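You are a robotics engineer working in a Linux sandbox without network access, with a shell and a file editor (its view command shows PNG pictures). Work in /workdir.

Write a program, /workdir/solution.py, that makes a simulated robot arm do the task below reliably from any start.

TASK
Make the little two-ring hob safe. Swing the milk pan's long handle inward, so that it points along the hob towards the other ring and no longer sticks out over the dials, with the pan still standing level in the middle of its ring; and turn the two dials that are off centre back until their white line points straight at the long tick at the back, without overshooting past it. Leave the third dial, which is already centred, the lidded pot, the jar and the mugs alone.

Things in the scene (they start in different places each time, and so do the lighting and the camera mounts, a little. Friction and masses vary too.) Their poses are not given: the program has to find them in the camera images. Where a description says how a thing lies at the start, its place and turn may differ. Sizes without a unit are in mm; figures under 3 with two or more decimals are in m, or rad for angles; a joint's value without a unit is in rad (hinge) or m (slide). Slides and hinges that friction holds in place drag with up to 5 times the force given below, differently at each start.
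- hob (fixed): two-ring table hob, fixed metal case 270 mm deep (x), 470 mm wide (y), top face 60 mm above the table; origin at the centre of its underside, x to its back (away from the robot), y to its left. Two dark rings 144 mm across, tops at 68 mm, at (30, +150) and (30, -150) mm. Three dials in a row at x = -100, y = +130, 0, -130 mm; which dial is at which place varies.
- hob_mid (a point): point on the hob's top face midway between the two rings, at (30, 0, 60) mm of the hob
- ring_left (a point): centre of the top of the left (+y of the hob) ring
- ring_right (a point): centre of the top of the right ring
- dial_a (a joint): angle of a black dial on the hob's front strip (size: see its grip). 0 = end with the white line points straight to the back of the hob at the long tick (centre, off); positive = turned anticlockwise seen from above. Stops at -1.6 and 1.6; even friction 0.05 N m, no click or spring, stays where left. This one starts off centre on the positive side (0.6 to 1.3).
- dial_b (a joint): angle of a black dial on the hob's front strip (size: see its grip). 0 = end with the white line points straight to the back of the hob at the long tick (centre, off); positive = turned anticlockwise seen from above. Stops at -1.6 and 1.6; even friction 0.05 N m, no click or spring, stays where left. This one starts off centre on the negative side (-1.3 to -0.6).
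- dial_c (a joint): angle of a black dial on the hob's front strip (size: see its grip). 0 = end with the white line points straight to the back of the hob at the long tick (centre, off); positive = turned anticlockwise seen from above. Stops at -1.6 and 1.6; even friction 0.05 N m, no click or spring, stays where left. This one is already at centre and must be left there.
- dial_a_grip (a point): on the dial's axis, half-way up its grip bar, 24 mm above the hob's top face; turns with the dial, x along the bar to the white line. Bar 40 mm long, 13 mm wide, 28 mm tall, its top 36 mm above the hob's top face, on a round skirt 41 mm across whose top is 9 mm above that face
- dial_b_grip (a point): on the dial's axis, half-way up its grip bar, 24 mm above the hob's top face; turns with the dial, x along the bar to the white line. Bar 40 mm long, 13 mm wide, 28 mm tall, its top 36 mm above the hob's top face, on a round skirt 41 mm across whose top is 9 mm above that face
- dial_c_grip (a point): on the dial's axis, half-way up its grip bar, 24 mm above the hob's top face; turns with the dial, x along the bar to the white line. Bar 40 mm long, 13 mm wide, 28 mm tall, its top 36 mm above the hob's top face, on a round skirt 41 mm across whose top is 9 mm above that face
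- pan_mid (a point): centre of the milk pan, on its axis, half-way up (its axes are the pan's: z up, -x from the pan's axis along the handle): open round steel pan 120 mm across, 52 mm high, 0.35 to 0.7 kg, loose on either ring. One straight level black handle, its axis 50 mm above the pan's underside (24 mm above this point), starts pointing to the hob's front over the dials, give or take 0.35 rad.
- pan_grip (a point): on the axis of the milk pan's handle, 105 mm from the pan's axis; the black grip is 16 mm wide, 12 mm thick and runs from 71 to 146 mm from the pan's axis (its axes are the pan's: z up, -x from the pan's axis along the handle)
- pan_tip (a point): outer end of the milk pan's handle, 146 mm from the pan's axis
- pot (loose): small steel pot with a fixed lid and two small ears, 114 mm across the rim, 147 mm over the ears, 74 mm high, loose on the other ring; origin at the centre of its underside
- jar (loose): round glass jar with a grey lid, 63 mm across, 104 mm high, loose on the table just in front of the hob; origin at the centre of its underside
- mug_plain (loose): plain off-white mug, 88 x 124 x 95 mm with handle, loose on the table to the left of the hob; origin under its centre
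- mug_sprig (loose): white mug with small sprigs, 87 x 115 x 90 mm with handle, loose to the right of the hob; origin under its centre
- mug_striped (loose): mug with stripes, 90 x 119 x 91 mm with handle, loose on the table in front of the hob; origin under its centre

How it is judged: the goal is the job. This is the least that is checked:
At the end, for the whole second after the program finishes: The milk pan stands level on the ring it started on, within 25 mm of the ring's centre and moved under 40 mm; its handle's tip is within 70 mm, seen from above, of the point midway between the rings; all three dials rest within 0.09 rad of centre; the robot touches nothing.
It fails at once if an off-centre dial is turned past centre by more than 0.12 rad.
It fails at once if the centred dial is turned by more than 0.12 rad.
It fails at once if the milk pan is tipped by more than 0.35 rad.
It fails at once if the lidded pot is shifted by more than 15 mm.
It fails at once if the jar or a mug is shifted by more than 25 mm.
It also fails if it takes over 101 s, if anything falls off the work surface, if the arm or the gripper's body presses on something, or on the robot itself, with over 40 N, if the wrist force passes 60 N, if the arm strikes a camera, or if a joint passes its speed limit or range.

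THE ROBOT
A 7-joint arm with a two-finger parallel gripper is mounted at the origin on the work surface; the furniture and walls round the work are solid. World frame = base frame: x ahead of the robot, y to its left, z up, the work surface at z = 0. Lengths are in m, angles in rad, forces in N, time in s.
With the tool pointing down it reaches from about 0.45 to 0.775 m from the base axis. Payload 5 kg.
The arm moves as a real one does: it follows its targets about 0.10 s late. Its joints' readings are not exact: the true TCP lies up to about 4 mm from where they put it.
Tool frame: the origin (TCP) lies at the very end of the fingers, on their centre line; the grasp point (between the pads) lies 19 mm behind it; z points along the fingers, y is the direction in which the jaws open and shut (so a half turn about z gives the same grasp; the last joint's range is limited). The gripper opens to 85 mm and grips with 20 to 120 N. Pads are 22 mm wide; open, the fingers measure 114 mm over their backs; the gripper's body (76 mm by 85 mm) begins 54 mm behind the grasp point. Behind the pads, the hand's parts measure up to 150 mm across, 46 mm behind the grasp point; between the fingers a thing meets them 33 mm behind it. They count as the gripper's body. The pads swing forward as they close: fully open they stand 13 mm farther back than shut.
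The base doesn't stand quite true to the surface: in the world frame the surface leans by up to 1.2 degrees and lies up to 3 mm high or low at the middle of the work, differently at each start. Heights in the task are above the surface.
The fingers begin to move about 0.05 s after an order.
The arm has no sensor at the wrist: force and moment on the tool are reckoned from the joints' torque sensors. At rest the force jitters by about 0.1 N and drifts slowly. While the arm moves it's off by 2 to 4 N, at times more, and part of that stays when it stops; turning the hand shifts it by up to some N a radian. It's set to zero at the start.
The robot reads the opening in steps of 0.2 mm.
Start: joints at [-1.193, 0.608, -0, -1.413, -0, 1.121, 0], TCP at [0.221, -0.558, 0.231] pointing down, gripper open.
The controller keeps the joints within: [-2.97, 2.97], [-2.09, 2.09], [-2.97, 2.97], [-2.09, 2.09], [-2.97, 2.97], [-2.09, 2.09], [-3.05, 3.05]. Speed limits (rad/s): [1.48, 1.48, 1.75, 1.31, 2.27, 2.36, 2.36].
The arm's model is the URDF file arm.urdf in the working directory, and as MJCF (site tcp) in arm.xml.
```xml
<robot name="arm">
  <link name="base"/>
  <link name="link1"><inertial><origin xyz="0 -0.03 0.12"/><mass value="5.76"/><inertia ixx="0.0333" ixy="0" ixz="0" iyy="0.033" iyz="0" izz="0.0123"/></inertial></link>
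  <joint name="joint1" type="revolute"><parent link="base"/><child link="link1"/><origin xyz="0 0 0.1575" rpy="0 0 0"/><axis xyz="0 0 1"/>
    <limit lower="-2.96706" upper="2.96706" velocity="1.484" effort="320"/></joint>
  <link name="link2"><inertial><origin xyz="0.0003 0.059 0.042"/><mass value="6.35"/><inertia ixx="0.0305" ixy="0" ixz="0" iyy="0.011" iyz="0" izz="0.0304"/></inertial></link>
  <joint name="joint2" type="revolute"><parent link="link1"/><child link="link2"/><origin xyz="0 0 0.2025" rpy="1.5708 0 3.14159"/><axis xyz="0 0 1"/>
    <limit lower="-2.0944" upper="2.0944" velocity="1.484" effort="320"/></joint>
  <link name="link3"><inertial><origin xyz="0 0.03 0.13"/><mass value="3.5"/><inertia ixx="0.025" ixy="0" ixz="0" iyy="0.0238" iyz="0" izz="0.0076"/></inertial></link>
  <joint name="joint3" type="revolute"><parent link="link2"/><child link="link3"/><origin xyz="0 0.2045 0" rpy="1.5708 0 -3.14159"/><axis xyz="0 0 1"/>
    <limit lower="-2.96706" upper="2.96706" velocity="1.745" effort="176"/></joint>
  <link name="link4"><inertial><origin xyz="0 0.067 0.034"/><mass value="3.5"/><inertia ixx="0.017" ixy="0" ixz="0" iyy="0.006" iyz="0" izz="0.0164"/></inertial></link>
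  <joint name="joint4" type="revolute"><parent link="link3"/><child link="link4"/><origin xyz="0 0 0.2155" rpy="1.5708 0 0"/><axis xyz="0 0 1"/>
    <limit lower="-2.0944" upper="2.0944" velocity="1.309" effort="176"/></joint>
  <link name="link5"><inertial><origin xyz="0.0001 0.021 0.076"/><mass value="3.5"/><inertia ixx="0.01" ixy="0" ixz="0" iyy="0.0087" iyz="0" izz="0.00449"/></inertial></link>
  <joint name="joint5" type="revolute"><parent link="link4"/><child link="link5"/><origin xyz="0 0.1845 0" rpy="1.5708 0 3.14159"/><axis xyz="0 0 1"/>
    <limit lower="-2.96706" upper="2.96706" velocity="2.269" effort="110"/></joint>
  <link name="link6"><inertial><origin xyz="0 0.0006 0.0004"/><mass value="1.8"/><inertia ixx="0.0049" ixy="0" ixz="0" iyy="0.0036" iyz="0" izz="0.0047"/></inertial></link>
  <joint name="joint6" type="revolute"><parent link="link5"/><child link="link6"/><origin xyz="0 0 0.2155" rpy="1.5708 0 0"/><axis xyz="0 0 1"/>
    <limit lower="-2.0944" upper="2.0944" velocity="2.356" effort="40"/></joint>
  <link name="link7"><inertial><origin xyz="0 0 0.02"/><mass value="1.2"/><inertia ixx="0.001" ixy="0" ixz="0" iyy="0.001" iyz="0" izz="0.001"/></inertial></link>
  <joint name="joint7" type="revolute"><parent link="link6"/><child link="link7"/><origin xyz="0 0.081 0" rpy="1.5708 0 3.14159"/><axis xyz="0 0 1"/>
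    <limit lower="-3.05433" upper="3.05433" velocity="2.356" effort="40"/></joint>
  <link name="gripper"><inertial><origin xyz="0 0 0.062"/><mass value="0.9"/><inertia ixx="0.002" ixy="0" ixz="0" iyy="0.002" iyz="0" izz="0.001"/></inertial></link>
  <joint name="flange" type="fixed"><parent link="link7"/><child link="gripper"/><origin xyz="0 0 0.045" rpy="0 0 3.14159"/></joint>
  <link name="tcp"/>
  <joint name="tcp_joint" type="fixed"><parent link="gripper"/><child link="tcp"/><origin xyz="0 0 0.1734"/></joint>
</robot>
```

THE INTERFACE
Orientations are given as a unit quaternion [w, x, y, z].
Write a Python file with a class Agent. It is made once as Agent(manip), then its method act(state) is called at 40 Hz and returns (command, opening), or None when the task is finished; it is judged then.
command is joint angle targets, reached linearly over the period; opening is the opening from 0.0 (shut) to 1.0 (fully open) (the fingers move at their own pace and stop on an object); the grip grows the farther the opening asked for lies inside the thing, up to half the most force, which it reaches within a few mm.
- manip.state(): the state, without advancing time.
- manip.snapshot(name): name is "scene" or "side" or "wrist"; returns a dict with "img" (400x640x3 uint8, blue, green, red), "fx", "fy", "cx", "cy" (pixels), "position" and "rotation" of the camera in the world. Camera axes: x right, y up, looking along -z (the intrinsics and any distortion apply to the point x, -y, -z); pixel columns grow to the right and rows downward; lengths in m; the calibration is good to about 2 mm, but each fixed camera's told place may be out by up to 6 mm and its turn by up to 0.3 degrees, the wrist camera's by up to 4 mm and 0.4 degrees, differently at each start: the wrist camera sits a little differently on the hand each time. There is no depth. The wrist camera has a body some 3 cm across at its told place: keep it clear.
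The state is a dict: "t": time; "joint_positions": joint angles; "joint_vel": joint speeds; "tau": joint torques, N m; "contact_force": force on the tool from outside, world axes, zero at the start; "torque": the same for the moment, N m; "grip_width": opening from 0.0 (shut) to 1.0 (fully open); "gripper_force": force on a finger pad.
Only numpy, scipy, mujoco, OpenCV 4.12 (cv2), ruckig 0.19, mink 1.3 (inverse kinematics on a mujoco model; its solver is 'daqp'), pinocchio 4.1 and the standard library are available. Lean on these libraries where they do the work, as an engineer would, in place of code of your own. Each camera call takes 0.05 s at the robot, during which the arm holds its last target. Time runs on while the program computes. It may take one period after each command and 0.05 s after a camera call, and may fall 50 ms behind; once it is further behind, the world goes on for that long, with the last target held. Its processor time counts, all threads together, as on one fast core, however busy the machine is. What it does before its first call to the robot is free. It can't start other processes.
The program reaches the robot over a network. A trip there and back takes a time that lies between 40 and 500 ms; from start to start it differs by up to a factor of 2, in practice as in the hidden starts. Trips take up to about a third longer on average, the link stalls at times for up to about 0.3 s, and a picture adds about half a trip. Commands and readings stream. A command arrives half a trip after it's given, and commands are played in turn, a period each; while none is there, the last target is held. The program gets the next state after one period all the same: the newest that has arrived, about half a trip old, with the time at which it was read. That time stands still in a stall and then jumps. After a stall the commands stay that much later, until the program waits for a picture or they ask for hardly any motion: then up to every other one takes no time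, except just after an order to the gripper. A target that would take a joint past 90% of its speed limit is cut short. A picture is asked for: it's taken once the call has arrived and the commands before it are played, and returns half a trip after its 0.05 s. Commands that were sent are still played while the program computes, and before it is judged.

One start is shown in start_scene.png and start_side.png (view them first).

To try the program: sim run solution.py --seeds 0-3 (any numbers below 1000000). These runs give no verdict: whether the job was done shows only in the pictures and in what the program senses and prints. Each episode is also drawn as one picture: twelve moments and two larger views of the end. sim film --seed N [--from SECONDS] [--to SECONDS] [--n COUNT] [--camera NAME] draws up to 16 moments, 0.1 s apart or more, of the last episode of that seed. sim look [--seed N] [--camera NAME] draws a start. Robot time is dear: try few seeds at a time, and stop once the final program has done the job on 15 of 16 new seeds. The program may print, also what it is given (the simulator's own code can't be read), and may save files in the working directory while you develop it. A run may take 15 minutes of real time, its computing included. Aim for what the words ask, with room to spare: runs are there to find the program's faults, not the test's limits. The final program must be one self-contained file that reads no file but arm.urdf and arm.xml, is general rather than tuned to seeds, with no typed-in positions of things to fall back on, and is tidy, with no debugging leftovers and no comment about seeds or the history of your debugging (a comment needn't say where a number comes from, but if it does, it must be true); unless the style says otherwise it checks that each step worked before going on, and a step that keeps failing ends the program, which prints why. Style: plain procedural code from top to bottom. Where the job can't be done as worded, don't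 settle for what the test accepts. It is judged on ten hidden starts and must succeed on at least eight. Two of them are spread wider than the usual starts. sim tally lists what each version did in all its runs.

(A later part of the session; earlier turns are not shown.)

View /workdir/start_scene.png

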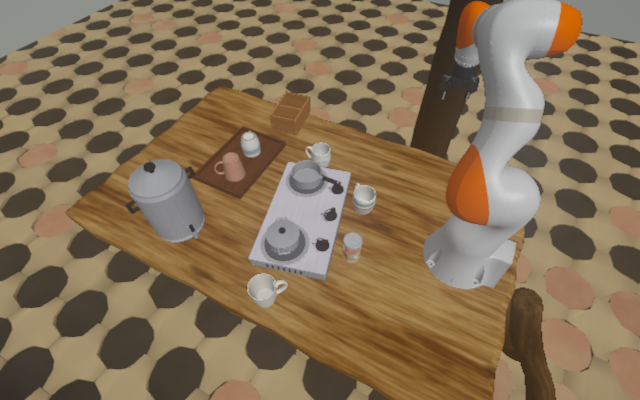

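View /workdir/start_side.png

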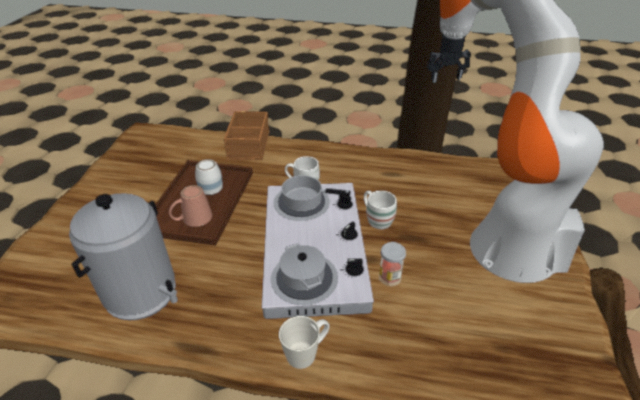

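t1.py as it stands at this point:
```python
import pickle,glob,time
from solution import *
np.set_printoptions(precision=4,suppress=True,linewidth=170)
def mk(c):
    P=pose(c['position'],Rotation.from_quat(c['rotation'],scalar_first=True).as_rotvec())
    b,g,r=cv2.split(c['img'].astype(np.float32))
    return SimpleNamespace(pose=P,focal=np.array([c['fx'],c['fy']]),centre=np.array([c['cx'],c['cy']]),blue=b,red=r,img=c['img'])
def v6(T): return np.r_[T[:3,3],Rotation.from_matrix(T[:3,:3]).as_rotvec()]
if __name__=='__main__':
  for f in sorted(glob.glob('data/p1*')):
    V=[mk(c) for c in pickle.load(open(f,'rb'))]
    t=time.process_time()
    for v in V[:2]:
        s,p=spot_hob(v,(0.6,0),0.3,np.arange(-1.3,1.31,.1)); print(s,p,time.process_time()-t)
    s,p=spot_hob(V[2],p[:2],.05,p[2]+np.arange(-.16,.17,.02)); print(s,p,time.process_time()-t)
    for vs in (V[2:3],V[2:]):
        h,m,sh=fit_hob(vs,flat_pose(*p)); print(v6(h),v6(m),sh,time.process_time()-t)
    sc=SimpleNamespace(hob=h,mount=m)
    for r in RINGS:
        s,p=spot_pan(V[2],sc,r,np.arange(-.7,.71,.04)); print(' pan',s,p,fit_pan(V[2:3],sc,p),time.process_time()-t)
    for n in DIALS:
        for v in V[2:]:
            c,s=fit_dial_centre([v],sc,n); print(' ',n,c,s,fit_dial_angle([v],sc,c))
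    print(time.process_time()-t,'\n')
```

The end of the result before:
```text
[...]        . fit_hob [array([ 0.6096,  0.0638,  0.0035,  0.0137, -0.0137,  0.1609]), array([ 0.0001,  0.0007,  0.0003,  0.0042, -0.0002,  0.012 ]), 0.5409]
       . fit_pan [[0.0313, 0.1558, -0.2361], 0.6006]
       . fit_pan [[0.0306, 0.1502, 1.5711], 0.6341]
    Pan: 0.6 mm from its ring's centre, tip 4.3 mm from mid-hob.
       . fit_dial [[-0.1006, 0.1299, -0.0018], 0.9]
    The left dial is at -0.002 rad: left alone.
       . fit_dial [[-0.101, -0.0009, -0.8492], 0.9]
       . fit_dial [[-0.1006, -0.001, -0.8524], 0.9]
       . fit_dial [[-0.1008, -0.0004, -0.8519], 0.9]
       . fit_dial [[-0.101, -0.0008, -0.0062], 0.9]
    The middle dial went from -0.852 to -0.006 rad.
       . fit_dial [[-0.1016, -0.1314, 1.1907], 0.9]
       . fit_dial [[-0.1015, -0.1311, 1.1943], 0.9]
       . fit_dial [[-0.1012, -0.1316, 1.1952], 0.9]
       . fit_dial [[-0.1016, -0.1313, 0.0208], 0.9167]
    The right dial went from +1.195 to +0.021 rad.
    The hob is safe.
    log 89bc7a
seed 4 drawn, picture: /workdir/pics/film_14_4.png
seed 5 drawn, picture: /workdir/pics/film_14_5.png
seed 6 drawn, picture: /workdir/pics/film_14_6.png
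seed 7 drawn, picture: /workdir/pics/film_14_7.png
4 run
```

```bash
cd /workdir; sim film --seed 6 --from 10.5 --to 17 --n 6 --camera side; cat solution.py > dev_fault.py; cat >> dev_fault.py <<'E'

_g=grip_and_turn; _n=[0]
def grip_and_turn(robot,scene,start,goal,grasp,width):
    _n[0]+=1
    if _n[0]%2: goal=start+(0.6 if width>0.015 else 0.92)*(goal-start)
    yield from _g(robot,scene,start,goal,grasp,width)
E
sim run dev_fault.py --seeds 3; sed -n '1,66p;215,500p' solution.py
```

```bash
cd /workdir; cat > t5.py <<'E'
# offline: replay saved pictures under harsher lighting
from t1 import *
rng=np.random.default_rng(0)
for f in ['6bb673','45a969','e53005']:
  L=pickle.load(open(f'data/r_{f}.pkl','rb'))
  for name,gain,off in [('plain',1,0),('dark',.45,0),('bright',1.45,0),('warm',np.array([.7,.9,1.1]),0),('haze',.6,90)]:
    V=[mk(dict(c,img=np.clip(c['img']*gain+off+rng.normal(0,3,c['img'].shape),0,255))) for c in L['views']]
    s,p=spot_hob(V[0],MID_REACH,.35,np.arange(-1.3,1.31,.1)); _,p=spot_hob(V[1],p[:2],.05,p[2]+np.arange(-.16,.17,.02))
    h,m,s1=fit_hob(V[1:2],flat_pose(*p)); sc=SimpleNamespace(hob=h,mount=np.eye(4)); Y=np.arange(-.8,.81,.04)
    sc.ring=max(RINGS,key=lambda r:spot_pan(V[1],sc,r,Y)[0]); sc.hob,sc.mount,s2=fit_hob(V[1:4],h); pan,s3=fit_pan(V[2:4],sc,Y); d,s4=fit_dial(V[5],sc,'left')
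    print(f,f'{name:7}',np.round([s,s1,s2,s3,s4],2),v6(sc.hob)[[0,1,2,5]],pan,d)
E
python t5.py; ls -t pics | head -4
```

```text
picture: /workdir/pics/part_0_6.png
seed 3: ran (70.5 s, 0.28 s of it while the program computed)
  peaks (forces smoothed over 0.04 s; joint_speed as a share of its limit): {'wrist_N': 12.45, 'joint_speed': 0.69}
  printed:
    Pan: 1.1 mm from its ring's centre, tip 110.5 mm from mid-hob.
    Pan: 0.6 mm from its ring's centre, tip 4.6 mm from mid-hob.
    The left dial is at +0.015 rad: left alone.
    The middle dial went from -0.728 to -0.075 rad.
    The middle dial went from -0.075 to -0.020 rad.
    The right dial went from +1.075 to +0.099 rad.
    The right dial went from +0.099 to +0.010 rad.
    The hob is safe.
seed 3 drawn, picture: /workdir/pics/film_15_3.png
1 run
"""Make the two-ring hob safe: swing the pan's handle inward, then centre the dials.

A fixed camera finds the hob roughly. Wrist pictures taken at several turns of the hand then give
the hob's pose together with the camera's true mount. The pan is gripped by its handle and slid
round its own axis; each off-centre dial is gripped by its bar and turned back. Each step is
checked afterwards with the wrist camera.

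Poses are 4x4 matrices. Steps that move the robot are generators of (joints, opening) commands.
"""
from types import SimpleNamespace

import cv2
import mink
import mujoco
import numpy as np
import ruckig
from scipy.interpolate import CubicSpline
from scipy.ndimage import gaussian_filter1d
from scipy.optimize import least_squares
from scipy.spatial.transform import Rotation

cv2.setNumThreads(1)

# The hob, in its own frame.
HOB_HALF_X, HOB_HALF_Y, HOB_TOP = 0.135, 0.235, 0.060
HOB_MID = np.array([0.030, 0.0])
RINGS = np.array([[0.030, 0.150], [0.030, -0.150]])
RING_RADIUS, RING_TOP = 0.072, 0.068
DIALS = {"left": (-0.100, 0.130), "middle": (-0.100, 0.0), "right": (-0.100, -0.130)}
BEZEL_RADIUS, BEZEL_TOP = 0.0245, 0.061
BAR_WIDTH, BAR_TOP = 0.013, 0.096
LINE_FROM, LINE_TO, LINE_WIDTH = 0.002, 0.019, 0.0035

# The pan, with heights as it stands on a ring.
RIM_OUTER, RIM_INNER, RIM_TOP = 0.060, 0.057, 0.120
HANDLE_FROM, HANDLE_TO, HANDLE_WIDTH, HANDLE_HEIGHT = 0.071, 0.146, 0.016, 0.118

# The robot.
PERIOD = 0.025
FULL_OPENING = 0.085
JOINT_SPEED = 0.7 * np.array([1.48, 1.48, 1.75, 1.31, 2.27, 2.36, 2.36])
JOINT_ACCELERATION = np.array([2.0, 2.0, 2.0, 2.0, 3.0, 3.0, 4.0])
MID_REACH = (0.6, 0.0)  # the hob is sought all round the middle of the arm's reach
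MOST_LEAN = 0.1
FINGER_ROW = 238  # the fingers hide the wrist picture below this row
BOTH_SIDES = np.array([-np.pi / 2, np.pi / 2])  # turns of the hand between which camera errors cancel

# Fingertip heights above the hob's underside, and the grips.
SURVEY_HEIGHT, PAN_VIEW_HEIGHT, CLEAR_HEIGHT = 0.39, 0.23, 0.16
HANDLE_GRIP_HEIGHT, DIAL_GRIP_HEIGHT = 0.106, 0.078
HANDLE_GRIP_RADIUS = 0.105
APPROACH_OPENING = 0.5
TURN_SPEED = 0.55

# What counts as done, and when to give up.
PAN_CENTRE_TOLERANCE, PAN_TIP_TOLERANCE = 0.010, 0.025
DIAL_TOLERANCE = 0.04
DIAL_OFF_CENTRE = 0.25  # a dial found nearer to centre than this is the one to leave alone
DIAL_STOP_SHORT = 0.015  # so that small errors do not carry a dial past centre
FORCE_LIMIT = 25.0
ATTEMPTS = 3


class StepFailed(Exception):
    """A step could not be completed; the message says why."""

    template = np.where((-x > HANDLE_FROM) & (-x < HANDLE_TO) & (np.abs(y) < HANDLE_WIDTH / 2), 0.0, 1.0)
    near_handle = -x > HANDLE_FROM - 0.006
    template[~near_handle] = template[near_handle].mean()
    score, place = match_template(view, view.red, scene.mount, scene.hob @ flat_pose(*ring, 0, HANDLE_HEIGHT),
                                  template, cell, 0.025, yaws)
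    return score, place + [*ring, 0]


def fit_pan(views, scene, yaws):
    """The pan's [x, y, yaw] on the hob, sought among `yaws`, and the share of its outline that fits."""
    _, rough = max((spot_pan(view, scene, scene.ring, yaws) for view in views), key=lambda spot: spot[0])
    outline = np.vstack([
        box_outline(-HANDLE_TO, -HANDLE_FROM, HANDLE_WIDTH / 2, HANDLE_HEIGHT, True, 0.002),
        circle_outline((0, 0), RIM_OUTER, RIM_TOP, False, 40),
        circle_outline((0, 0), RIM_INNER, RIM_TOP, True, 40)])
    return fit_outline(views, "red", outline, lambda p: (scene.hob @ flat_pose(*p), scene.mount),
                       rough, np.array([0.02, 0.02, 0.2]), (8, 4, 3))


def fit_dial(view, scene, name):
    """The dial's [x, y, angle] on the hob, and the share of its outline that fits.

    The centre comes from the dark bezel round the skirt, the angle from the white line.
    """
    bezel = circle_outline((0, 0), BEZEL_RADIUS, BEZEL_TOP, True, 60)
    centre, bezel_share = fit_outline([view], "blue", bezel, lambda p: (scene.hob @ flat_pose(*p, 0), scene.mount),
                                      np.array(DIALS[name]), np.array([0.02, 0.02]), (10, 3, 3))
    cell = 0.0007
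    x, y = grid(LINE_TO, 0.005, cell)
    template = (x > LINE_FROM) & (np.abs(y) < LINE_WIDTH / 2)
    _, rough = match_template(view, view.red, scene.mount, scene.hob @ flat_pose(*centre, 0, BAR_TOP),
                              template, cell, 0.002, np.arange(-1.65, 1.66, 0.05))
    line = box_outline(LINE_FROM, LINE_TO, LINE_WIDTH / 2, BAR_TOP, False, 0.0007)
    fitted, line_share = fit_outline([view], "red", line, lambda p: (scene.hob @ flat_pose(*p), scene.mount),
                                     rough + [*centre, 0], np.array([0.005, 0.005, 0.5]), (3, 3))
    return np.append(centre, fitted[2]), min(bezel_share, line_share)


# ---------------------------------------------------------------- robot

def connect(manip):
    model = mujoco.MjModel.from_xml_path("arm.xml")
    state = manip.state()
    return SimpleNamespace(manip=manip, arm=mink.Configuration(model), state=state,
                           joints=np.array(state["joint_positions"]), opening=1.0)


def photograph(robot, camera):
    shot = robot.manip.snapshot(camera)
    blue, _, red = cv2.split(shot["img"].astype(np.float32))
    rotvec = Rotation.from_quat(shot["rotation"], scalar_first=True).as_rotvec()
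    return SimpleNamespace(blue=blue, red=red, pose=pose(shot["position"], rotvec),
                           focal=np.array([shot["fx"], shot["fy"]]), centre=np.array([shot["cx"], shot["cy"]]))


def solve_ik(robot, target, start):
    """Joints that put the TCP at `target`, elbow upright. At the edge of reach the tool may lean a little."""
    arm = robot.arm
    reach = mink.FrameTask("tcp", "site", position_cost=1.0, orientation_cost=0.04, lm_damping=0.1)
    reach.set_target(mink.SE3.from_matrix(target))
    elbow = mink.PostureTask(arm.model, cost=[0, 0, 0.1, 0, 0, 0, 0])
    elbow.set_target(np.zeros(7))
    limits = [mink.ConfigurationLimit(arm.model, min_distance_from_limits=0.02)]
    guess = start.copy()
    guess[0] = np.arctan2(target[1, 3], target[0, 3])
    guess[6] = np.clip(guess[0] - np.arctan2(target[1, 0], target[0, 0]), -3.0, 3.0)
    arm.update(guess)
    for _ in range(60):
        step = mink.solve_ik(arm, [reach, elbow], 1.0, "daqp", limits=limits)
        arm.integrate_inplace(step, 1.0)
        if np.abs(step).max() < 1e-5:
            break
    error = reach.compute_error(arm)
    if np.linalg.norm(error[:3]) > 0.001 or np.linalg.norm(error[3:]) > MOST_LEAN:
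        raise StepFailed(f"the arm cannot reach {target[:3, 3].round(3)}")
    return arm.q.copy()


def time_profile(start, end, speed, acceleration):
    """Positions, one per period, of a jerk-limited move from rest to rest."""
    request = ruckig.InputParameter(len(start))
    request.current_position, request.target_position = list(start), list(end)
    request.max_velocity, request.max_acceleration = list(speed), list(acceleration)
    request.max_jerk = [10 * a for a in acceleration]
    request.synchronization = ruckig.Synchronization.Phase
    trajectory = ruckig.Trajectory(len(start))
    ruckig.Ruckig(len(start)).calculate(request, trajectory)
    steps = int(trajectory.duration / PERIOD) + 1
    return np.array([trajectory.at_time(t)[0] for t in np.linspace(0, trajectory.duration, steps + 1)[1:]])


def hold(robot, seconds):
    for _ in range(round(seconds / PERIOD)):
        yield robot.joints, robot.opening


def travel(robot, target):
    """Quick move through free space."""
    goal = solve_ik(robot, target, robot.joints)
    for robot.joints in time_profile(robot.joints, goal, JOINT_SPEED, JOINT_ACCELERATION):
        yield robot.joints, robot.opening


def follow(robot, path, seconds, force_limit=FORCE_LIMIT):
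    """Move the TCP from path(0) to path(1). Returns False if the force on the tool stopped it."""
    knots = np.linspace(0, 1, 7)
    joints = [robot.joints]
    for s in knots[1:]:
        joints.append(solve_ik(robot, path(s), joints[-1]))
    spline = CubicSpline(knots, joints)
    force_before = np.array(robot.state["contact_force"])
    for s in time_profile([0.0], [1.0], [1 / seconds], [4 / seconds])[:, 0]:
        if np.linalg.norm(robot.state["contact_force"] - force_before) > force_limit:
            return False
        robot.joints = spline(s)
        yield robot.joints, robot.opening
    return True


def move_to_height(robot, scene, height, speed, force_limit=FORCE_LIMIT):
    """Move square to the hob's face. Returns False if the force on the tool stopped it."""
    robot.arm.update(robot.joints)
    start = np.linalg.inv(scene.hob) @ robot.arm.get_transform_frame_to_world("tcp", "site").as_matrix()
    rise = height - start[2, 3]
    return (yield from follow(robot, lambda s: scene.hob @ pose((0, 0, s * rise)) @ start,
                              max(abs(rise) / speed, 0.2), force_limit))


def move_fingers(robot, opening, seconds):
    for robot.opening in np.linspace(robot.opening, opening, round(seconds / PERIOD)):
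        yield robot.joints, robot.opening


def wait_until(robot, condition, seconds=2.0):
    """Hold still until the readings have met `condition` for a moment. Returns whether they did."""
    met = 0
    for command in hold(robot, seconds):
        met = met + 1 if condition(robot.state) else 0
        if met >= 5:
            return True
        yield command
    return False


def grip(robot, width):
    """Close on a thing `width` wide. Returns whether it is held."""
    yield from move_fingers(robot, (width + 0.006) / FULL_OPENING, 0.3)
    yield from move_fingers(robot, (width - 0.005) / FULL_OPENING, 0.5)
    return (yield from wait_until(robot, lambda state: state["gripper_force"] > 8
                                  and abs(state["grip_width"] * FULL_OPENING - width) < 0.003))


def let_go(robot, scene):
    """Open the fingers and rise clear."""
    yield from move_fingers(robot, APPROACH_OPENING, 0.5)
    if not (yield from wait_until(robot, lambda state: state["grip_width"] > 0.7 * APPROACH_OPENING)):
        raise StepFailed("the fingers do not open")
    yield from move_to_height(robot, scene, CLEAR_HEIGHT, 0.15, force_limit=np.inf)


def look_from(robot, target):
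    yield from travel(robot, target)
    yield from hold(robot, 0.3)
    return photograph(robot, "wrist")


def look_round(robot, scene, place, height, yaws):
    """One wrist picture for each turn of the hand in `yaws`, with the TCP above `place` on the hob."""
    views = []
    for yaw in yaws:
        views.append((yield from look_from(robot, scene.hob @ tool_down(*place, yaw, height))))
    return views


# ---------------------------------------------------------------- the job

def find_hob(robot):
    """The hob's pose, and the wrist picture of the whole hob that it comes from."""
    for camera in ("scene", "side"):
        score, place = spot_hob(photograph(robot, camera), MID_REACH, 0.35, np.arange(-1.3, 1.31, 0.1))
        if score < 0.45:
            continue
        overview = yield from look_from(robot, flat_pose(*place) @ tool_down(-0.04, 0, 0, SURVEY_HEIGHT))
        _, place = spot_hob(overview, place[:2], 0.05, place[2] + np.arange(-0.16, 0.17, 0.02))
        hob, _, share = fit_hob([overview], flat_pose(*place))
        if share > 0.5:
            return hob, overview
    raise StepFailed("the hob is not to be seen")


def survey(robot):
    """Find the hob, the wrist camera's mount, the hand's twist, the pan's ring and the pan's place."""
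    hob, overview = yield from find_hob(robot)
    scene = SimpleNamespace(hob=hob, mount=np.eye(4))
    yaws = np.arange(-0.8, 0.81, 0.04)
    for scene.ring in sorted(RINGS, key=lambda ring: -spot_pan(overview, scene, ring, yaws)[0]):
        views = yield from look_round(robot, scene, scene.ring - [0.06, 0], PAN_VIEW_HEIGHT, BOTH_SIDES)
        scene.hob, scene.mount, hob_share = fit_hob([overview] + views, hob)
        scene.pan, pan_share = fit_pan(views, scene, yaws)
        if hob_share > 0.3 and pan_share > 0.35:
            # The jaws share the camera's turn about the vertical that the joints' readings miss.
            scene.twist = overview.pose[2, :3] @ Rotation.from_matrix(scene.mount[:3, :3]).as_rotvec()
            return scene
    raise StepFailed("the pan is not to be seen on either ring")


def inspect_pan(robot, scene, goal_yaw):
    """The pan's [x, y, yaw] after a swing towards `goal_yaw`, wherever on the way it ended."""
    for yaw in np.linspace(goal_yaw, 0, ATTEMPTS):
        place = scene.ring - HANDLE_GRIP_RADIUS * np.array([np.cos(yaw), np.sin(yaw)])
        views = yield from look_round(robot, scene, place, PAN_VIEW_HEIGHT, [yaw])
        pan, share = fit_pan(views, scene, goal_yaw / 2 + np.arange(-1.4, 1.41, 0.04))
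        if share > 0.4:
            return pan
    raise StepFailed("the pan is not to be seen on its ring after the swing")


def inspect_dial(robot, scene, name, yaws):
    """The dial's [x, y, angle], averaged over pictures with the hand turned to about `yaws`."""
    for offset in (0.0, 0.3, -0.3):
        views = yield from look_round(robot, scene, DIALS[name], CLEAR_HEIGHT, np.add(yaws, offset))
        readings, shares = zip(*(fit_dial(view, scene, name) for view in views))
        if min(shares) > 0.55:
            return np.mean(readings, axis=0)
    raise StepFailed(f"the {name} dial cannot be read")


def grip_and_turn(robot, scene, start, goal, grasp, width):
    """Take a thing from `start` to `goal`, both [x, y, yaw] on the hob, without lifting it.

    `grasp` is the TCP's pose relative to the thing. Ends clear of it, whether or not it worked.
    """
    def path(s):
        return scene.hob @ flat_pose(*(start + s * (goal - start))) @ grasp

    robot.opening = APPROACH_OPENING
    yield from travel(robot, path(0) @ pose((0, 0, grasp[2, 3] - CLEAR_HEIGHT)))
    if not (yield from move_to_height(robot, scene, grasp[2, 3], 0.08)):
        print("The fingers met something on the way down.")
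    elif not (yield from grip(robot, width)):
        print("The fingers did not get hold.")
    elif not (yield from follow(robot, path, max(abs(goal[2] - start[2]) / TURN_SPEED, 0.8))):
        print("The turn took too much force.")
    yield from hold(robot, 0.3)
    yield from let_go(robot, scene)


def swing_pan(robot, scene):
    """Turn the pan about its axis until it sits mid-ring with its handle towards the other ring."""
    goal = np.append(scene.ring, np.sign(scene.ring[1]) * np.pi / 2)
    grasp = tool_down(-HANDLE_GRIP_RADIUS, 0, -scene.twist, HANDLE_GRIP_HEIGHT)
    pan = scene.pan
    for _ in range(ATTEMPTS):
        yield from grip_and_turn(robot, scene, pan, goal, grasp, HANDLE_WIDTH)
        pan = yield from inspect_pan(robot, scene, goal[2])
        off_centre = np.linalg.norm(pan[:2] - scene.ring)
        tip_gap = np.linalg.norm(transform(flat_pose(*pan), np.array([-HANDLE_TO, 0, 0]))[:2] - HOB_MID)
        print(f"Pan: {1000 * off_centre:.1f} mm from its ring's centre, tip {1000 * tip_gap:.1f} mm from mid-hob.")
        if off_centre < PAN_CENTRE_TOLERANCE and tip_gap < PAN_TIP_TOLERANCE:
            return
    raise StepFailed(f"the pan is still out of place after {ATTEMPTS} attempts")


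def centre_dial(robot, scene, name):
    """Turn the dial back to centre, unless it is the one already there."""
    _, _, angle = yield from inspect_dial(robot, scene, name, [0.0])
    if abs(angle) < DIAL_OFF_CENTRE:
        print(f"The {name} dial is at {angle:+.3f} rad: left alone.")
        return
    dial = yield from inspect_dial(robot, scene, name, np.sign(angle) * BOTH_SIDES)
    grasp = tool_down(0, 0, -scene.twist, DIAL_GRIP_HEIGHT)
    for _ in range(ATTEMPTS):
        goal = np.append(dial[:2], np.sign(dial[2]) * DIAL_STOP_SHORT)
        yield from grip_and_turn(robot, scene, dial, goal, grasp, BAR_WIDTH)
        _, _, angle = yield from inspect_dial(robot, scene, name, [0.0])
        print(f"The {name} dial went from {dial[2]:+.3f} to {angle:+.3f} rad.")
        if abs(angle) < DIAL_TOLERANCE:
            return
        dial[2] = angle
    raise StepFailed(f"the {name} dial is still off centre after {ATTEMPTS} attempts")


def make_hob_safe(robot):
    try:
        scene = yield from survey(robot)
        yield from swing_pan(robot, scene)  # first, because the handle hides and blocks a dial
```

```text
6bb673 plain   [0.83 0.94 0.53 0.6  0.9 ] [ 0.5576  0.1396 -0.0012  0.3158] [0.0348 0.1459 0.1444] [-0.1005  0.1298  0.7341]
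6bb673 dark    [0.83 0.94 0.53 0.55 0.9 ] [ 0.5576  0.1396 -0.0012  0.3156] [0.0347 0.146  0.1452] [-0.1006  0.1298  0.7311]
6bb673 bright  [0.83 0.96 0.54 0.58 0.9 ] [ 0.5573  0.1395 -0.0003  0.3139] [0.0347 0.1457 0.1428] [-0.1005  0.1296  0.7327]
6bb673 warm    [0.83 0.95 0.53 0.59 0.9 ] [ 0.5576  0.1397 -0.0012  0.3162] [0.0348 0.1459 0.1446] [-0.1005  0.1298  0.7328]
6bb673 haze    [0.83 0.95 0.54 0.57 0.9 ] [ 0.5576  0.1396 -0.0012  0.3157] [0.0348 0.1459 0.1441] [-0.1005  0.1298  0.7338]
45a969 plain   [0.77 0.9  0.52 0.61 0.92] [ 0.5484 -0.0395  0.0041 -0.1642] [ 0.0252 -0.1537  0.0906] [-0.1019  0.1314  0.0129]
45a969 dark    [0.77 0.91 0.52 0.51 0.9 ] [ 0.5484 -0.0395  0.0042 -0.1642] [ 0.0253 -0.1537  0.0909] [-0.1019  0.1314  0.0121]
45a969 bright  [0.77 0.9  0.51 0.44 0.92] [ 0.5486 -0.0396  0.0048 -0.1656] [ 0.0251 -0.1537  0.0902] [-0.1024  0.1314  0.0115]
45a969 warm    [0.77 0.91 0.52 0.59 0.9 ] [ 0.5483 -0.0395  0.0041 -0.1638] [ 0.0252 -0.1537  0.09  ] [-0.1018  0.1315  0.0128]
45a969 haze    [0.77 0.91 0.52 0.57 0.9 ] [ 0.5483 -0.0395  0.0042 -0.164 ] [ 0.0253 -0.1538  0.0894] [-0.1018  0.1315  0.0099]
e53005 plain   [0.82 0.95 0.54 0.56 0.9 ] [ 0.6086 -0.0338 -0.0037 -0.12  ] [ 0.0268 -0.1454  0.0409] [-0.1013  0.1314 -1.0738]
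e53005 dark    [0.81 0.95 0.53 0.54 0.9 ] [ 0.6087 -0.0338 -0.0036 -0.1211] [ 0.0268 -0.1454  0.0416] [-0.1016  0.1313 -1.0827]
e53005 bright  [0.81 0.95 0.52 0.53 0.92] [ 0.6087 -0.0338 -0.0023 -0.1212] [ 0.0269 -0.1447  0.045 ] [-0.1015  0.1315 -1.079 ]
e53005 warm    [0.82 0.95 0.54 0.53 0.9 ] [ 0.6088 -0.0339 -0.0035 -0.1219] [ 0.027  -0.1453  0.0433] [-0.1018  0.1312 -1.074 ]
e53005 haze    [0.82 0.95 0.54 0.54 0.9 ] [ 0.6087 -0.0338 -0.0035 -0.1208] [ 0.0268 -0.1454  0.0413] [-0.1015  0.1314 -1.0728]
film_15_3.png
part_0_6.png
film_14_7.png
film_14_6.png
```

View /workdir/pics/part_0_6.png

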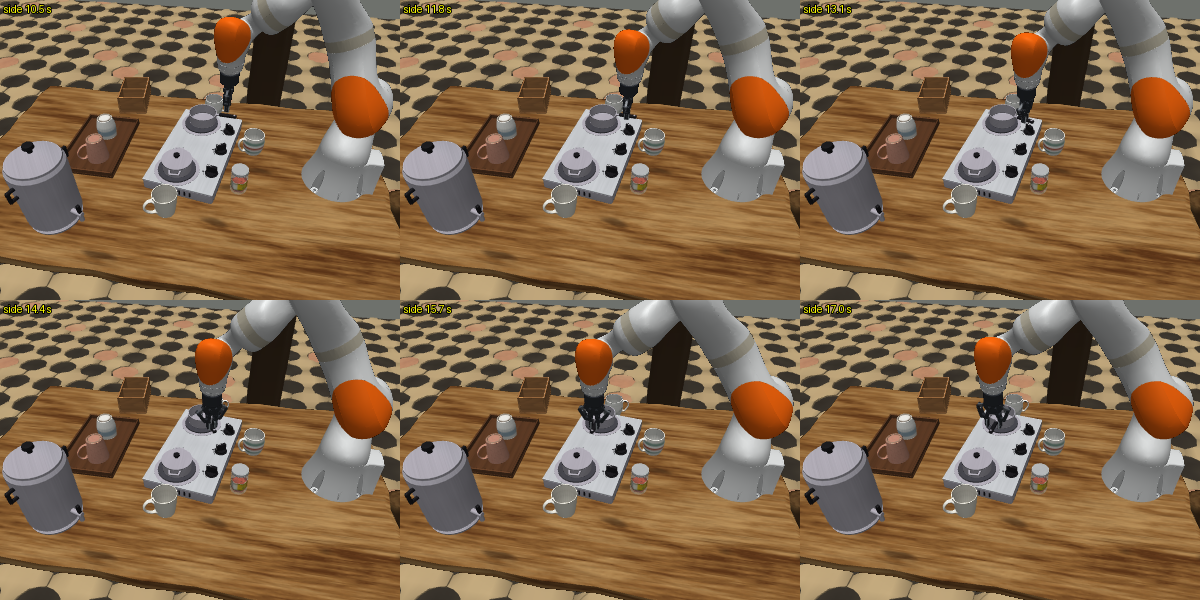

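```bash
cd /workdir; python - <<'E'
s=open('solution.py').read()
s=s.replace("RING_RADIUS, RING_TOP = 0.072, 0.068","RING_RADIUS = 0.072")
s=s.replace("    template[~near_handle] = template[near_handle].mean()\n","    template[~near_handle] = template[near_handle].mean()  # the rest of the strip adds nothing to a match\n")
s=s.replace("        if share > 0.4:\n            return pan","        if share > 0.35:\n            return pan")
open('solution.py','w').write(s)
E
sim run solution.py --seeds 100-107
```

```text
seed 100: ran (51.49 s, 0.23 s of it while the program computed)
  peaks (forces smoothed over 0.04 s; joint_speed as a share of its limit): {'wrist_N': 11.49, 'joint_speed': 0.69}
  printed:
    Pan: 0.8 mm from its ring's centre, tip 4.3 mm from mid-hob.
    The left dial went from -0.694 to -0.021 rad.
    The middle dial went from +0.953 to +0.003 rad.
    The right dial is at +0.006 rad: left alone.
    The hob is safe.
seed 101: ran (50.17 s, 0.3 s of it while the program computed)
  peaks (forces smoothed over 0.04 s; joint_speed as a share of its limit): {'wrist_N': 12.19, 'joint_speed': 0.69}
  printed:
    Pan: 1.1 mm from its ring's centre, tip 3.6 mm from mid-hob.
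    The left dial is at +0.009 rad: left alone.
    The middle dial went from -1.136 to -0.000 rad.
    The right dial went from +0.944 to +0.023 rad.
    The hob is safe.
seed 102: ran (51.09 s, 0.29 s of it while the program computed)
  peaks (forces smoothed over 0.04 s; joint_speed as a share of its limit): {'wrist_N': 8.41, 'joint_speed': 0.7}
  printed:
    Pan: 0.9 mm from its ring's centre, tip 4.0 mm from mid-hob.
    The left dial is at +0.009 rad: left alone.
    The middle dial went from +0.716 to +0.017 rad.
    The right dial went from -1.136 to -0.006 rad.
    The hob is safe.
seed 103: ran (52.48 s, 0.3 s of it while the program computed)
  peaks (forces smoothed over 0.04 s; joint_speed as a share of its limit): {'wrist_N': 10.85, 'joint_speed': 0.69}
  printed:
    Pan: 1.1 mm from its ring's centre, tip 4.5 mm from mid-hob.
    The left dial went from +0.689 to +0.025 rad.
    The middle dial went from -1.188 to -0.012 rad.
    The right dial is at +0.012 rad: left alone.
    The hob is safe.
seed 104: ran (49.53 s, 0.25 s of it while the program computed)
  peaks (forces smoothed over 0.04 s; joint_speed as a share of its limit): {'wrist_N': 9.78, 'joint_speed': 0.69}
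  printed:
    Pan: 0.5 mm from its ring's centre, tip 4.4 mm from mid-hob.
    The left dial is at -0.009 rad: left alone.
    The middle dial went from +0.806 to +0.020 rad.
    The right dial went from -0.676 to -0.025 rad.
    The hob is safe.
seed 105: ran (52.16 s, 0.28 s of it while the program computed)
  peaks (forces smoothed over 0.04 s; joint_speed as a share of its limit): {'wrist_N': 11.5, 'joint_speed': 0.69}
  printed:
    Pan: 1.1 mm from its ring's centre, tip 4.0 mm from mid-hob.
    The left dial went from -0.697 to -0.026 rad.
    The middle dial is at -0.008 rad: left alone.
    The right dial went from +1.013 to +0.019 rad.
    The hob is safe.
seed 106: ran (49.87 s, 0.28 s of it while the program computed)
  peaks (forces smoothed over 0.04 s; joint_speed as a share of its limit): {'wrist_N': 10.95, 'joint_speed': 0.69}
  printed:
    Pan: 0.4 mm from its ring's centre, tip 4.2 mm from mid-hob.
    The left dial is at -0.010 rad: left alone.
    The middle dial went from +1.135 to +0.017 rad.
    The right dial went from -1.191 to -0.024 rad.
    The hob is safe.
seed 107: ran (50.87 s, 0.25 s of it while the program computed)
  peaks (forces smoothed over 0.04 s; joint_speed as a share of its limit): {'wrist_N': 10.76, 'joint_speed': 0.69}
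  printed:
    Pan: 0.9 mm from its ring's centre, tip 3.8 mm from mid-hob.
    The left dial went from +0.802 to +0.025 rad.
    The middle dial went from -0.976 to +0.002 rad.
    The right dial is at +0.012 rad: left alone.
    The hob is safe.
seed 100 drawn, picture: /workdir/pics/film_23_100.png
seed 101 drawn, picture: /workdir/pics/film_23_101.png
seed 102 drawn, picture: /workdir/pics/film_23_102.png
seed 103 drawn, picture: /workdir/pics/film_23_103.png
seed 104 drawn, picture: /workdir/pics/film_23_104.png
seed 105 drawn, picture: /workdir/pics/film_23_105.png
seed 106 drawn, picture: /workdir/pics/film_23_106.png
seed 107 drawn, picture: /workdir/pics/film_23_107.png
8 run
```

```bash
cd /workdir; sim run solution.py --seeds 108-115; sim tally; python - <<'E'
import cv2,numpy as np,glob
for k,rg in enumerate([range(100,108),range(108,116)]):
    T=[]
    for s in rg:
        im=cv2.imread(glob.glob(f'pics/film_*_{s}.png')[0])
        a=cv2.resize(im[60:190,60:200],(242,225));b=cv2.resize(im[510:640,960:1100],(242,225))
        t=np.hstack([np.vstack([a,b]),im[675:1125,660:1120]]); cv2.putText(t,str(s),(250,30),0,1,(0,255,255),2); T.append(t)
    cv2.imwrite(f'end{k}.png',np.vstack([np.hstack(T[i:i+2]) for i in range(0,8,2)]))
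E
```

View /workdir/end0.png

View /workdir/end1.png

```text
seed 108: ran (49.46 s, 0.29 s of it while the program computed)
  peaks (forces smoothed over 0.04 s; joint_speed as a share of its limit): {'wrist_N': 7.76, 'joint_speed': 0.7}
  printed:
    Pan: 0.5 mm from its ring's centre, tip 4.2 mm from mid-hob.
    The left dial went from +0.975 to +0.017 rad.
    The middle dial went from -0.987 to -0.033 rad.
    The right dial is at +0.012 rad: left alone.
    The hob is safe.
seed 109: ran (50.5 s, 0.31 s of it while the program computed)
  peaks (forces smoothed over 0.04 s; joint_speed as a share of its limit): {'wrist_N': 11.22, 'joint_speed': 0.7}
  printed:
    Pan: 0.5 mm from its ring's centre, tip 4.1 mm from mid-hob.
    The left dial went from +0.740 to +0.018 rad.
    The middle dial went from -0.877 to -0.019 rad.
    The right dial is at -0.017 rad: left alone.
    The hob is safe.
seed 110: ran (51.27 s, 0.23 s of it while the program computed)
  peaks (forces smoothed over 0.04 s; joint_speed as a share of its limit): {'wrist_N': 9.61, 'joint_speed': 0.69}
  printed:
    Pan: 0.8 mm from its ring's centre, tip 4.1 mm from mid-hob.
    The left dial is at -0.009 rad: left alone.
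    The middle dial went from +1.236 to +0.024 rad.
    The right dial went from -1.167 to -0.024 rad.
    The hob is safe.
seed 111: ran (50.14 s, 0.29 s of it while the program computed)
  peaks (forces smoothed over 0.04 s; joint_speed as a share of its limit): {'wrist_N': 9.25, 'joint_speed': 0.69}
  printed:
    Pan: 0.9 mm from its ring's centre, tip 3.8 mm from mid-hob.
    The left dial is at -0.001 rad: left alone.
    The middle dial went from -0.709 to -0.009 rad.
    The right dial went from +0.857 to +0.016 rad.
    The hob is safe.
seed 112: ran (52.38 s, 0.31 s of it while the program computed)
  peaks (forces smoothed over 0.04 s; joint_speed as a share of its limit): {'wrist_N': 12.81, 'joint_speed': 0.7}
  printed:
    Pan: 0.6 mm from its ring's centre, tip 4.6 mm from mid-hob.
    The left dial is at -0.014 rad: left alone.
    The middle dial went from +1.287 to +0.025 rad.
    The right dial went from -0.749 to -0.002 rad.
    The hob is safe.
seed 113: ran (49.57 s, 0.3 s of it while the program computed)
  peaks (forces smoothed over 0.04 s; joint_speed as a share of its limit): {'wrist_N': 10.7, 'joint_speed': 0.69}
  printed:
    Pan: 1.2 mm from its ring's centre, tip 3.8 mm from mid-hob.
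    The left dial went from -1.015 to -0.013 rad.
    The middle dial is at -0.007 rad: left alone.
    The right dial went from +0.693 to +0.028 rad.
    The hob is safe.
seed 114: ran (50.04 s, 0.29 s of it while the program computed)
  peaks (forces smoothed over 0.04 s; joint_speed as a share of its limit): {'wrist_N': 11.85, 'joint_speed': 0.69}
  printed:
    Pan: 0.9 mm from its ring's centre, tip 4.1 mm from mid-hob.
    The left dial went from -1.020 to -0.021 rad.
    The middle dial went from +1.053 to +0.023 rad.
    The right dial is at -0.005 rad: left alone.
    The hob is safe.
seed 115: ran (50.74 s, 0.28 s of it while the program computed)
  peaks (forces smoothed over 0.04 s; joint_speed as a share of its limit): {'wrist_N': 10.43, 'joint_speed': 0.69}
  printed:
    Pan: 0.7 mm from its ring's centre, tip 3.6 mm from mid-hob.
    The left dial is at +0.002 rad: left alone.
    The middle dial went from -1.089 to -0.030 rad.
    The right dial went from +0.687 to +0.018 rad.
    The hob is safe.
seed 108 drawn, picture: /workdir/pics/film_31_108.png
seed 109 drawn, picture: /workdir/pics/film_31_109.png
seed 110 drawn, picture: /workdir/pics/film_31_110.png
seed 111 drawn, picture: /workdir/pics/film_31_111.png
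seed 112 drawn, picture: /workdir/pics/film_31_112.png
seed 113 drawn, picture: /workdir/pics/film_31_113.png
seed 114 drawn, picture: /workdir/pics/film_31_114.png
seed 115 drawn, picture: /workdir/pics/film_31_115.png
8 run
version 1, probe0.py: 1 runs, on seeds 1; peak wrist force 0 N, highest fall 0 mm
version 2, probe1.py: 4 runs, on seeds 1-4; peak wrist force 3 N, highest fall 0 mm
version 3, dev_look.py: 3 runs, on seeds 2-4; peak wrist force 6 N, highest fall 0 mm
version 4, dev.py: 2 runs, on seeds 1-2; peak wrist force 10 N, highest fall 0 mm
version 5, dev.py: 4 runs, on seeds 4-7; peak wrist force 10 N, highest fall 0 mm
version 6, dev_fault.py: 1 runs, on seeds 3; peak wrist force 12 N, highest fall 0 mm
version 7, solution.py as it stands: 16 runs, on seeds 100-115; peak wrist force 13 N, highest fall 0 mm
```

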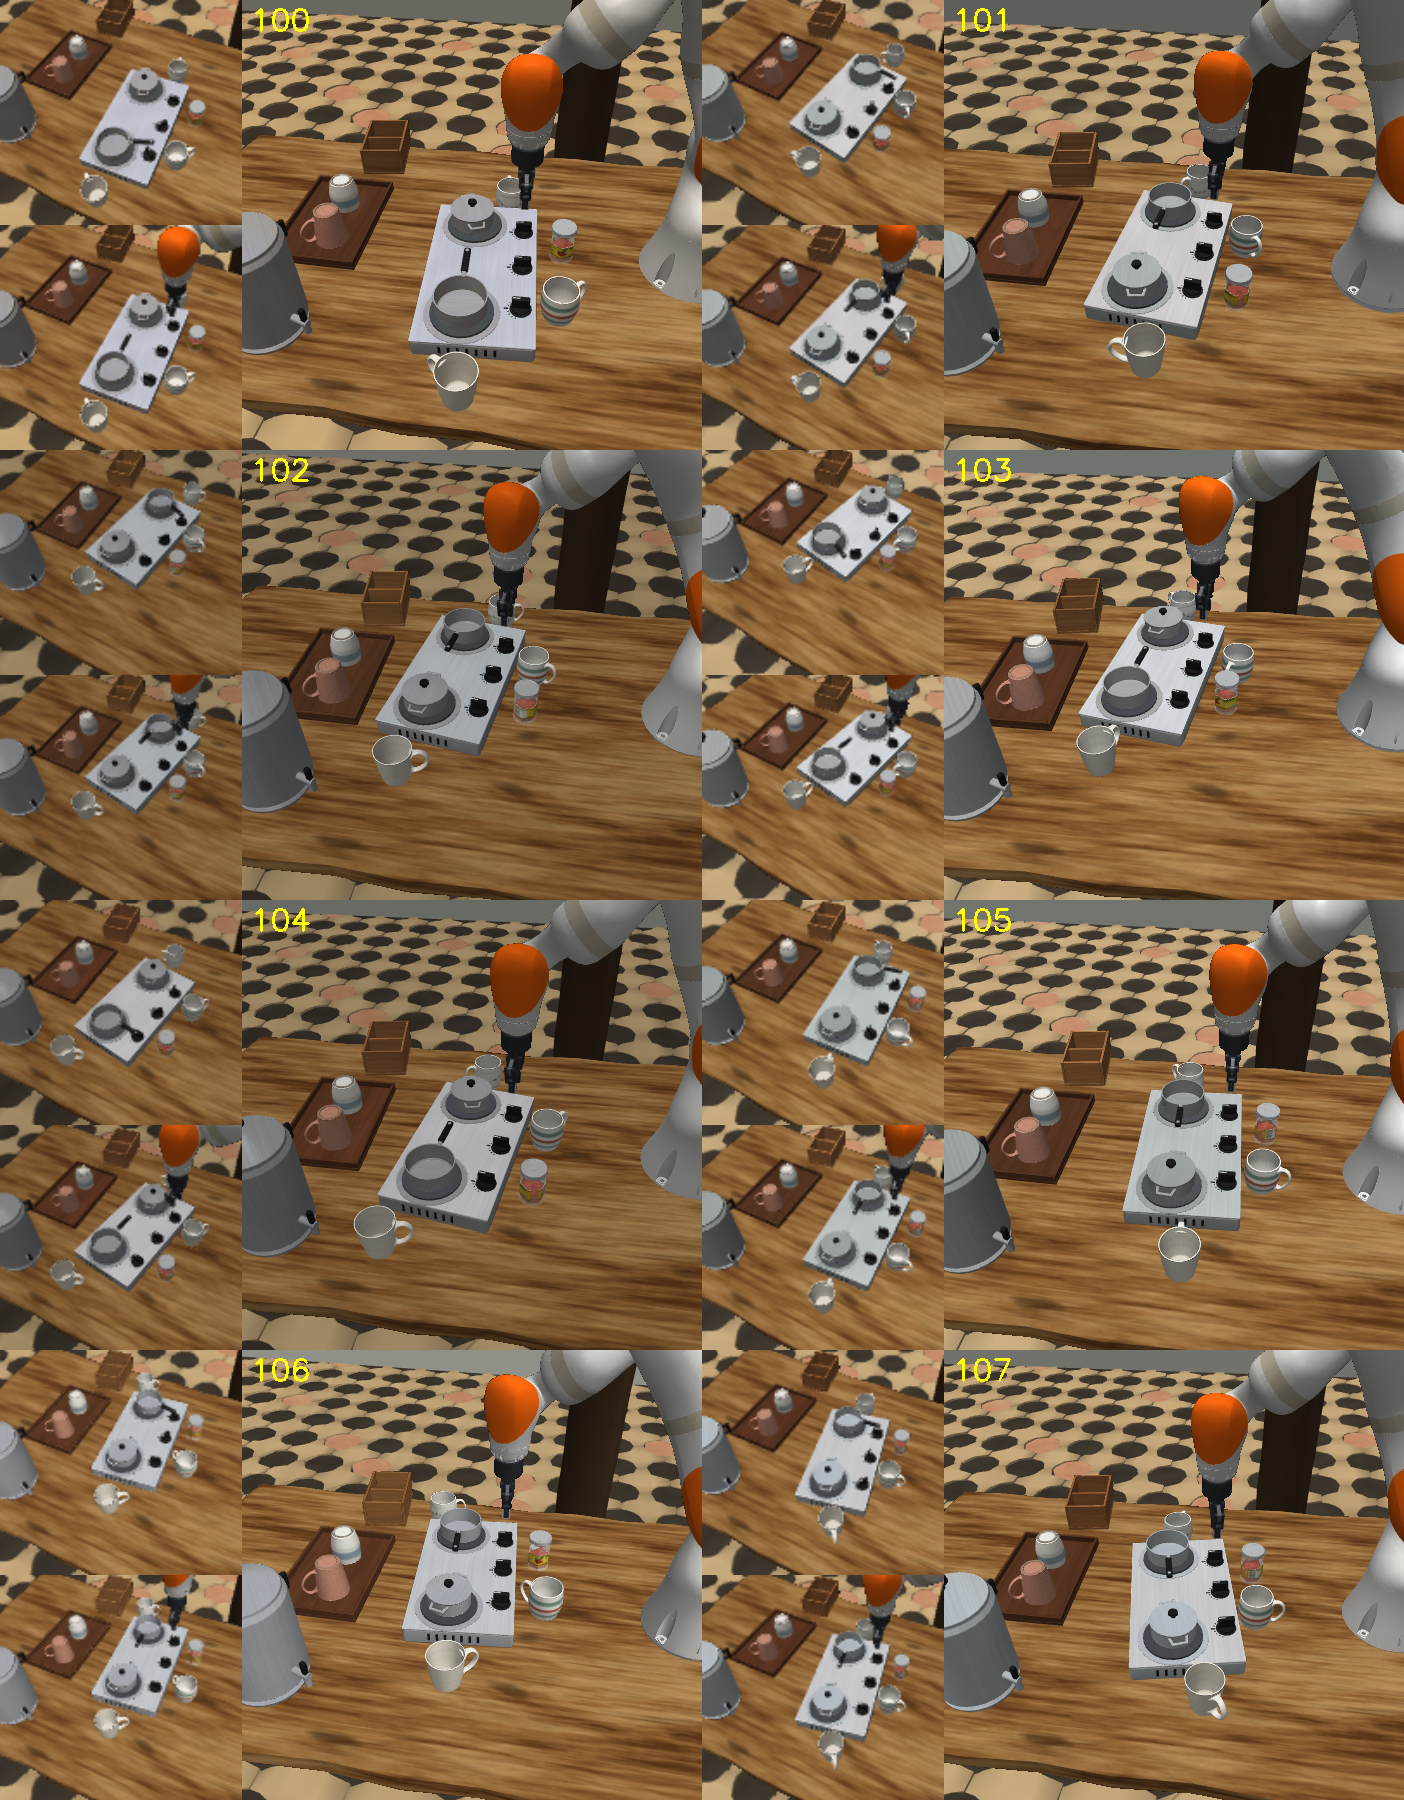

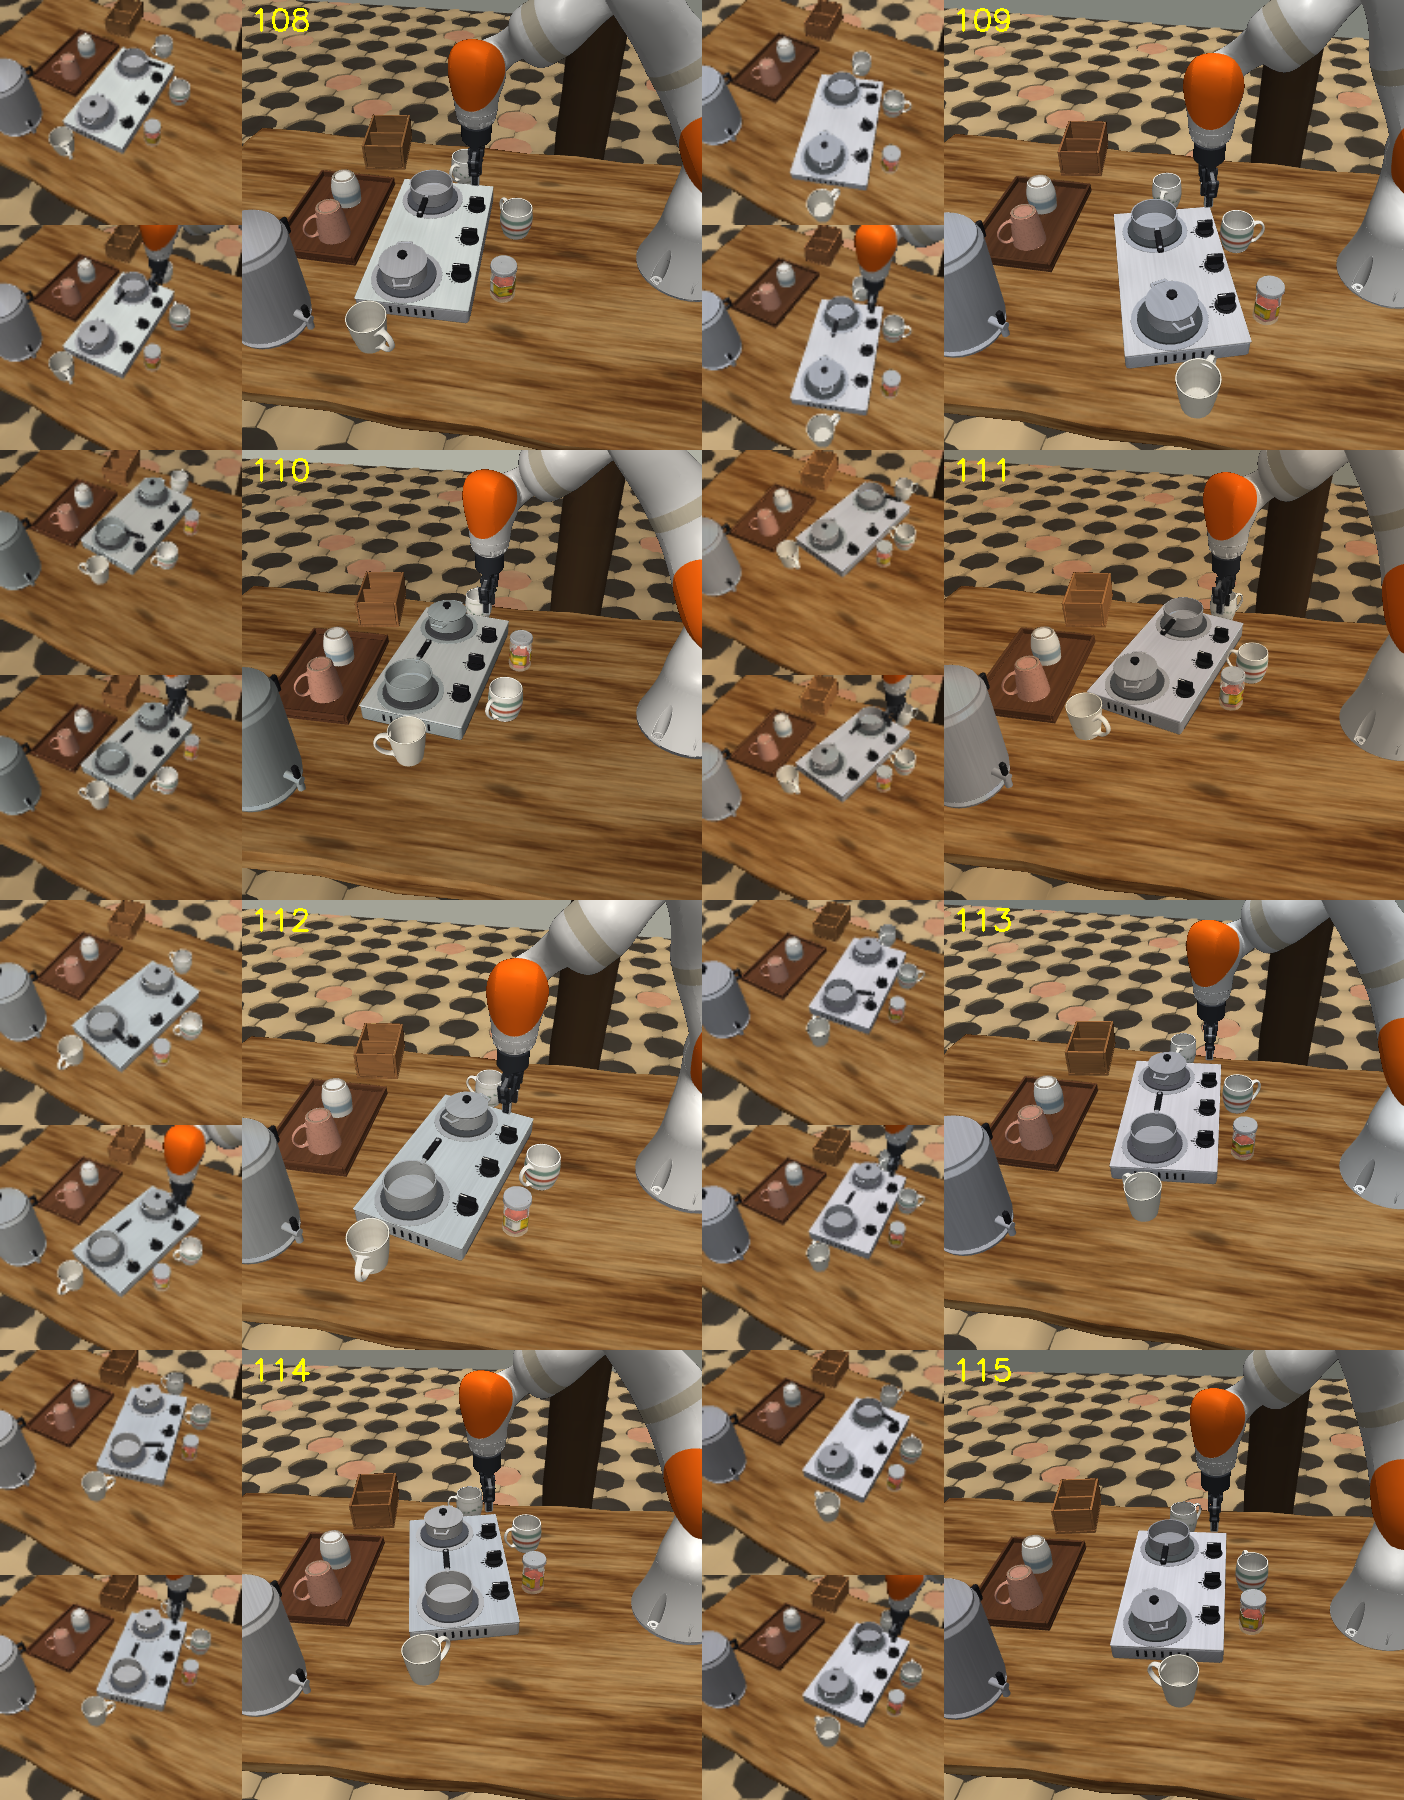

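```bash
cd /workdir; rm -rf data __pycache__ probe0.py probe1.py dev.py dev_look.py dev_fault.py devtail.py looktail.py t[0-5].py m.png z.png end0.png end1.png; ls; sim tally | tail -1
```

```text
arm.urdf
arm.xml
pics
solution.py
start_scene.png
start_side.png
version 7, solution.py as it stands: 16 runs, on seeds 100-115; peak wrist force 13 N, highest fall 0 mm
```

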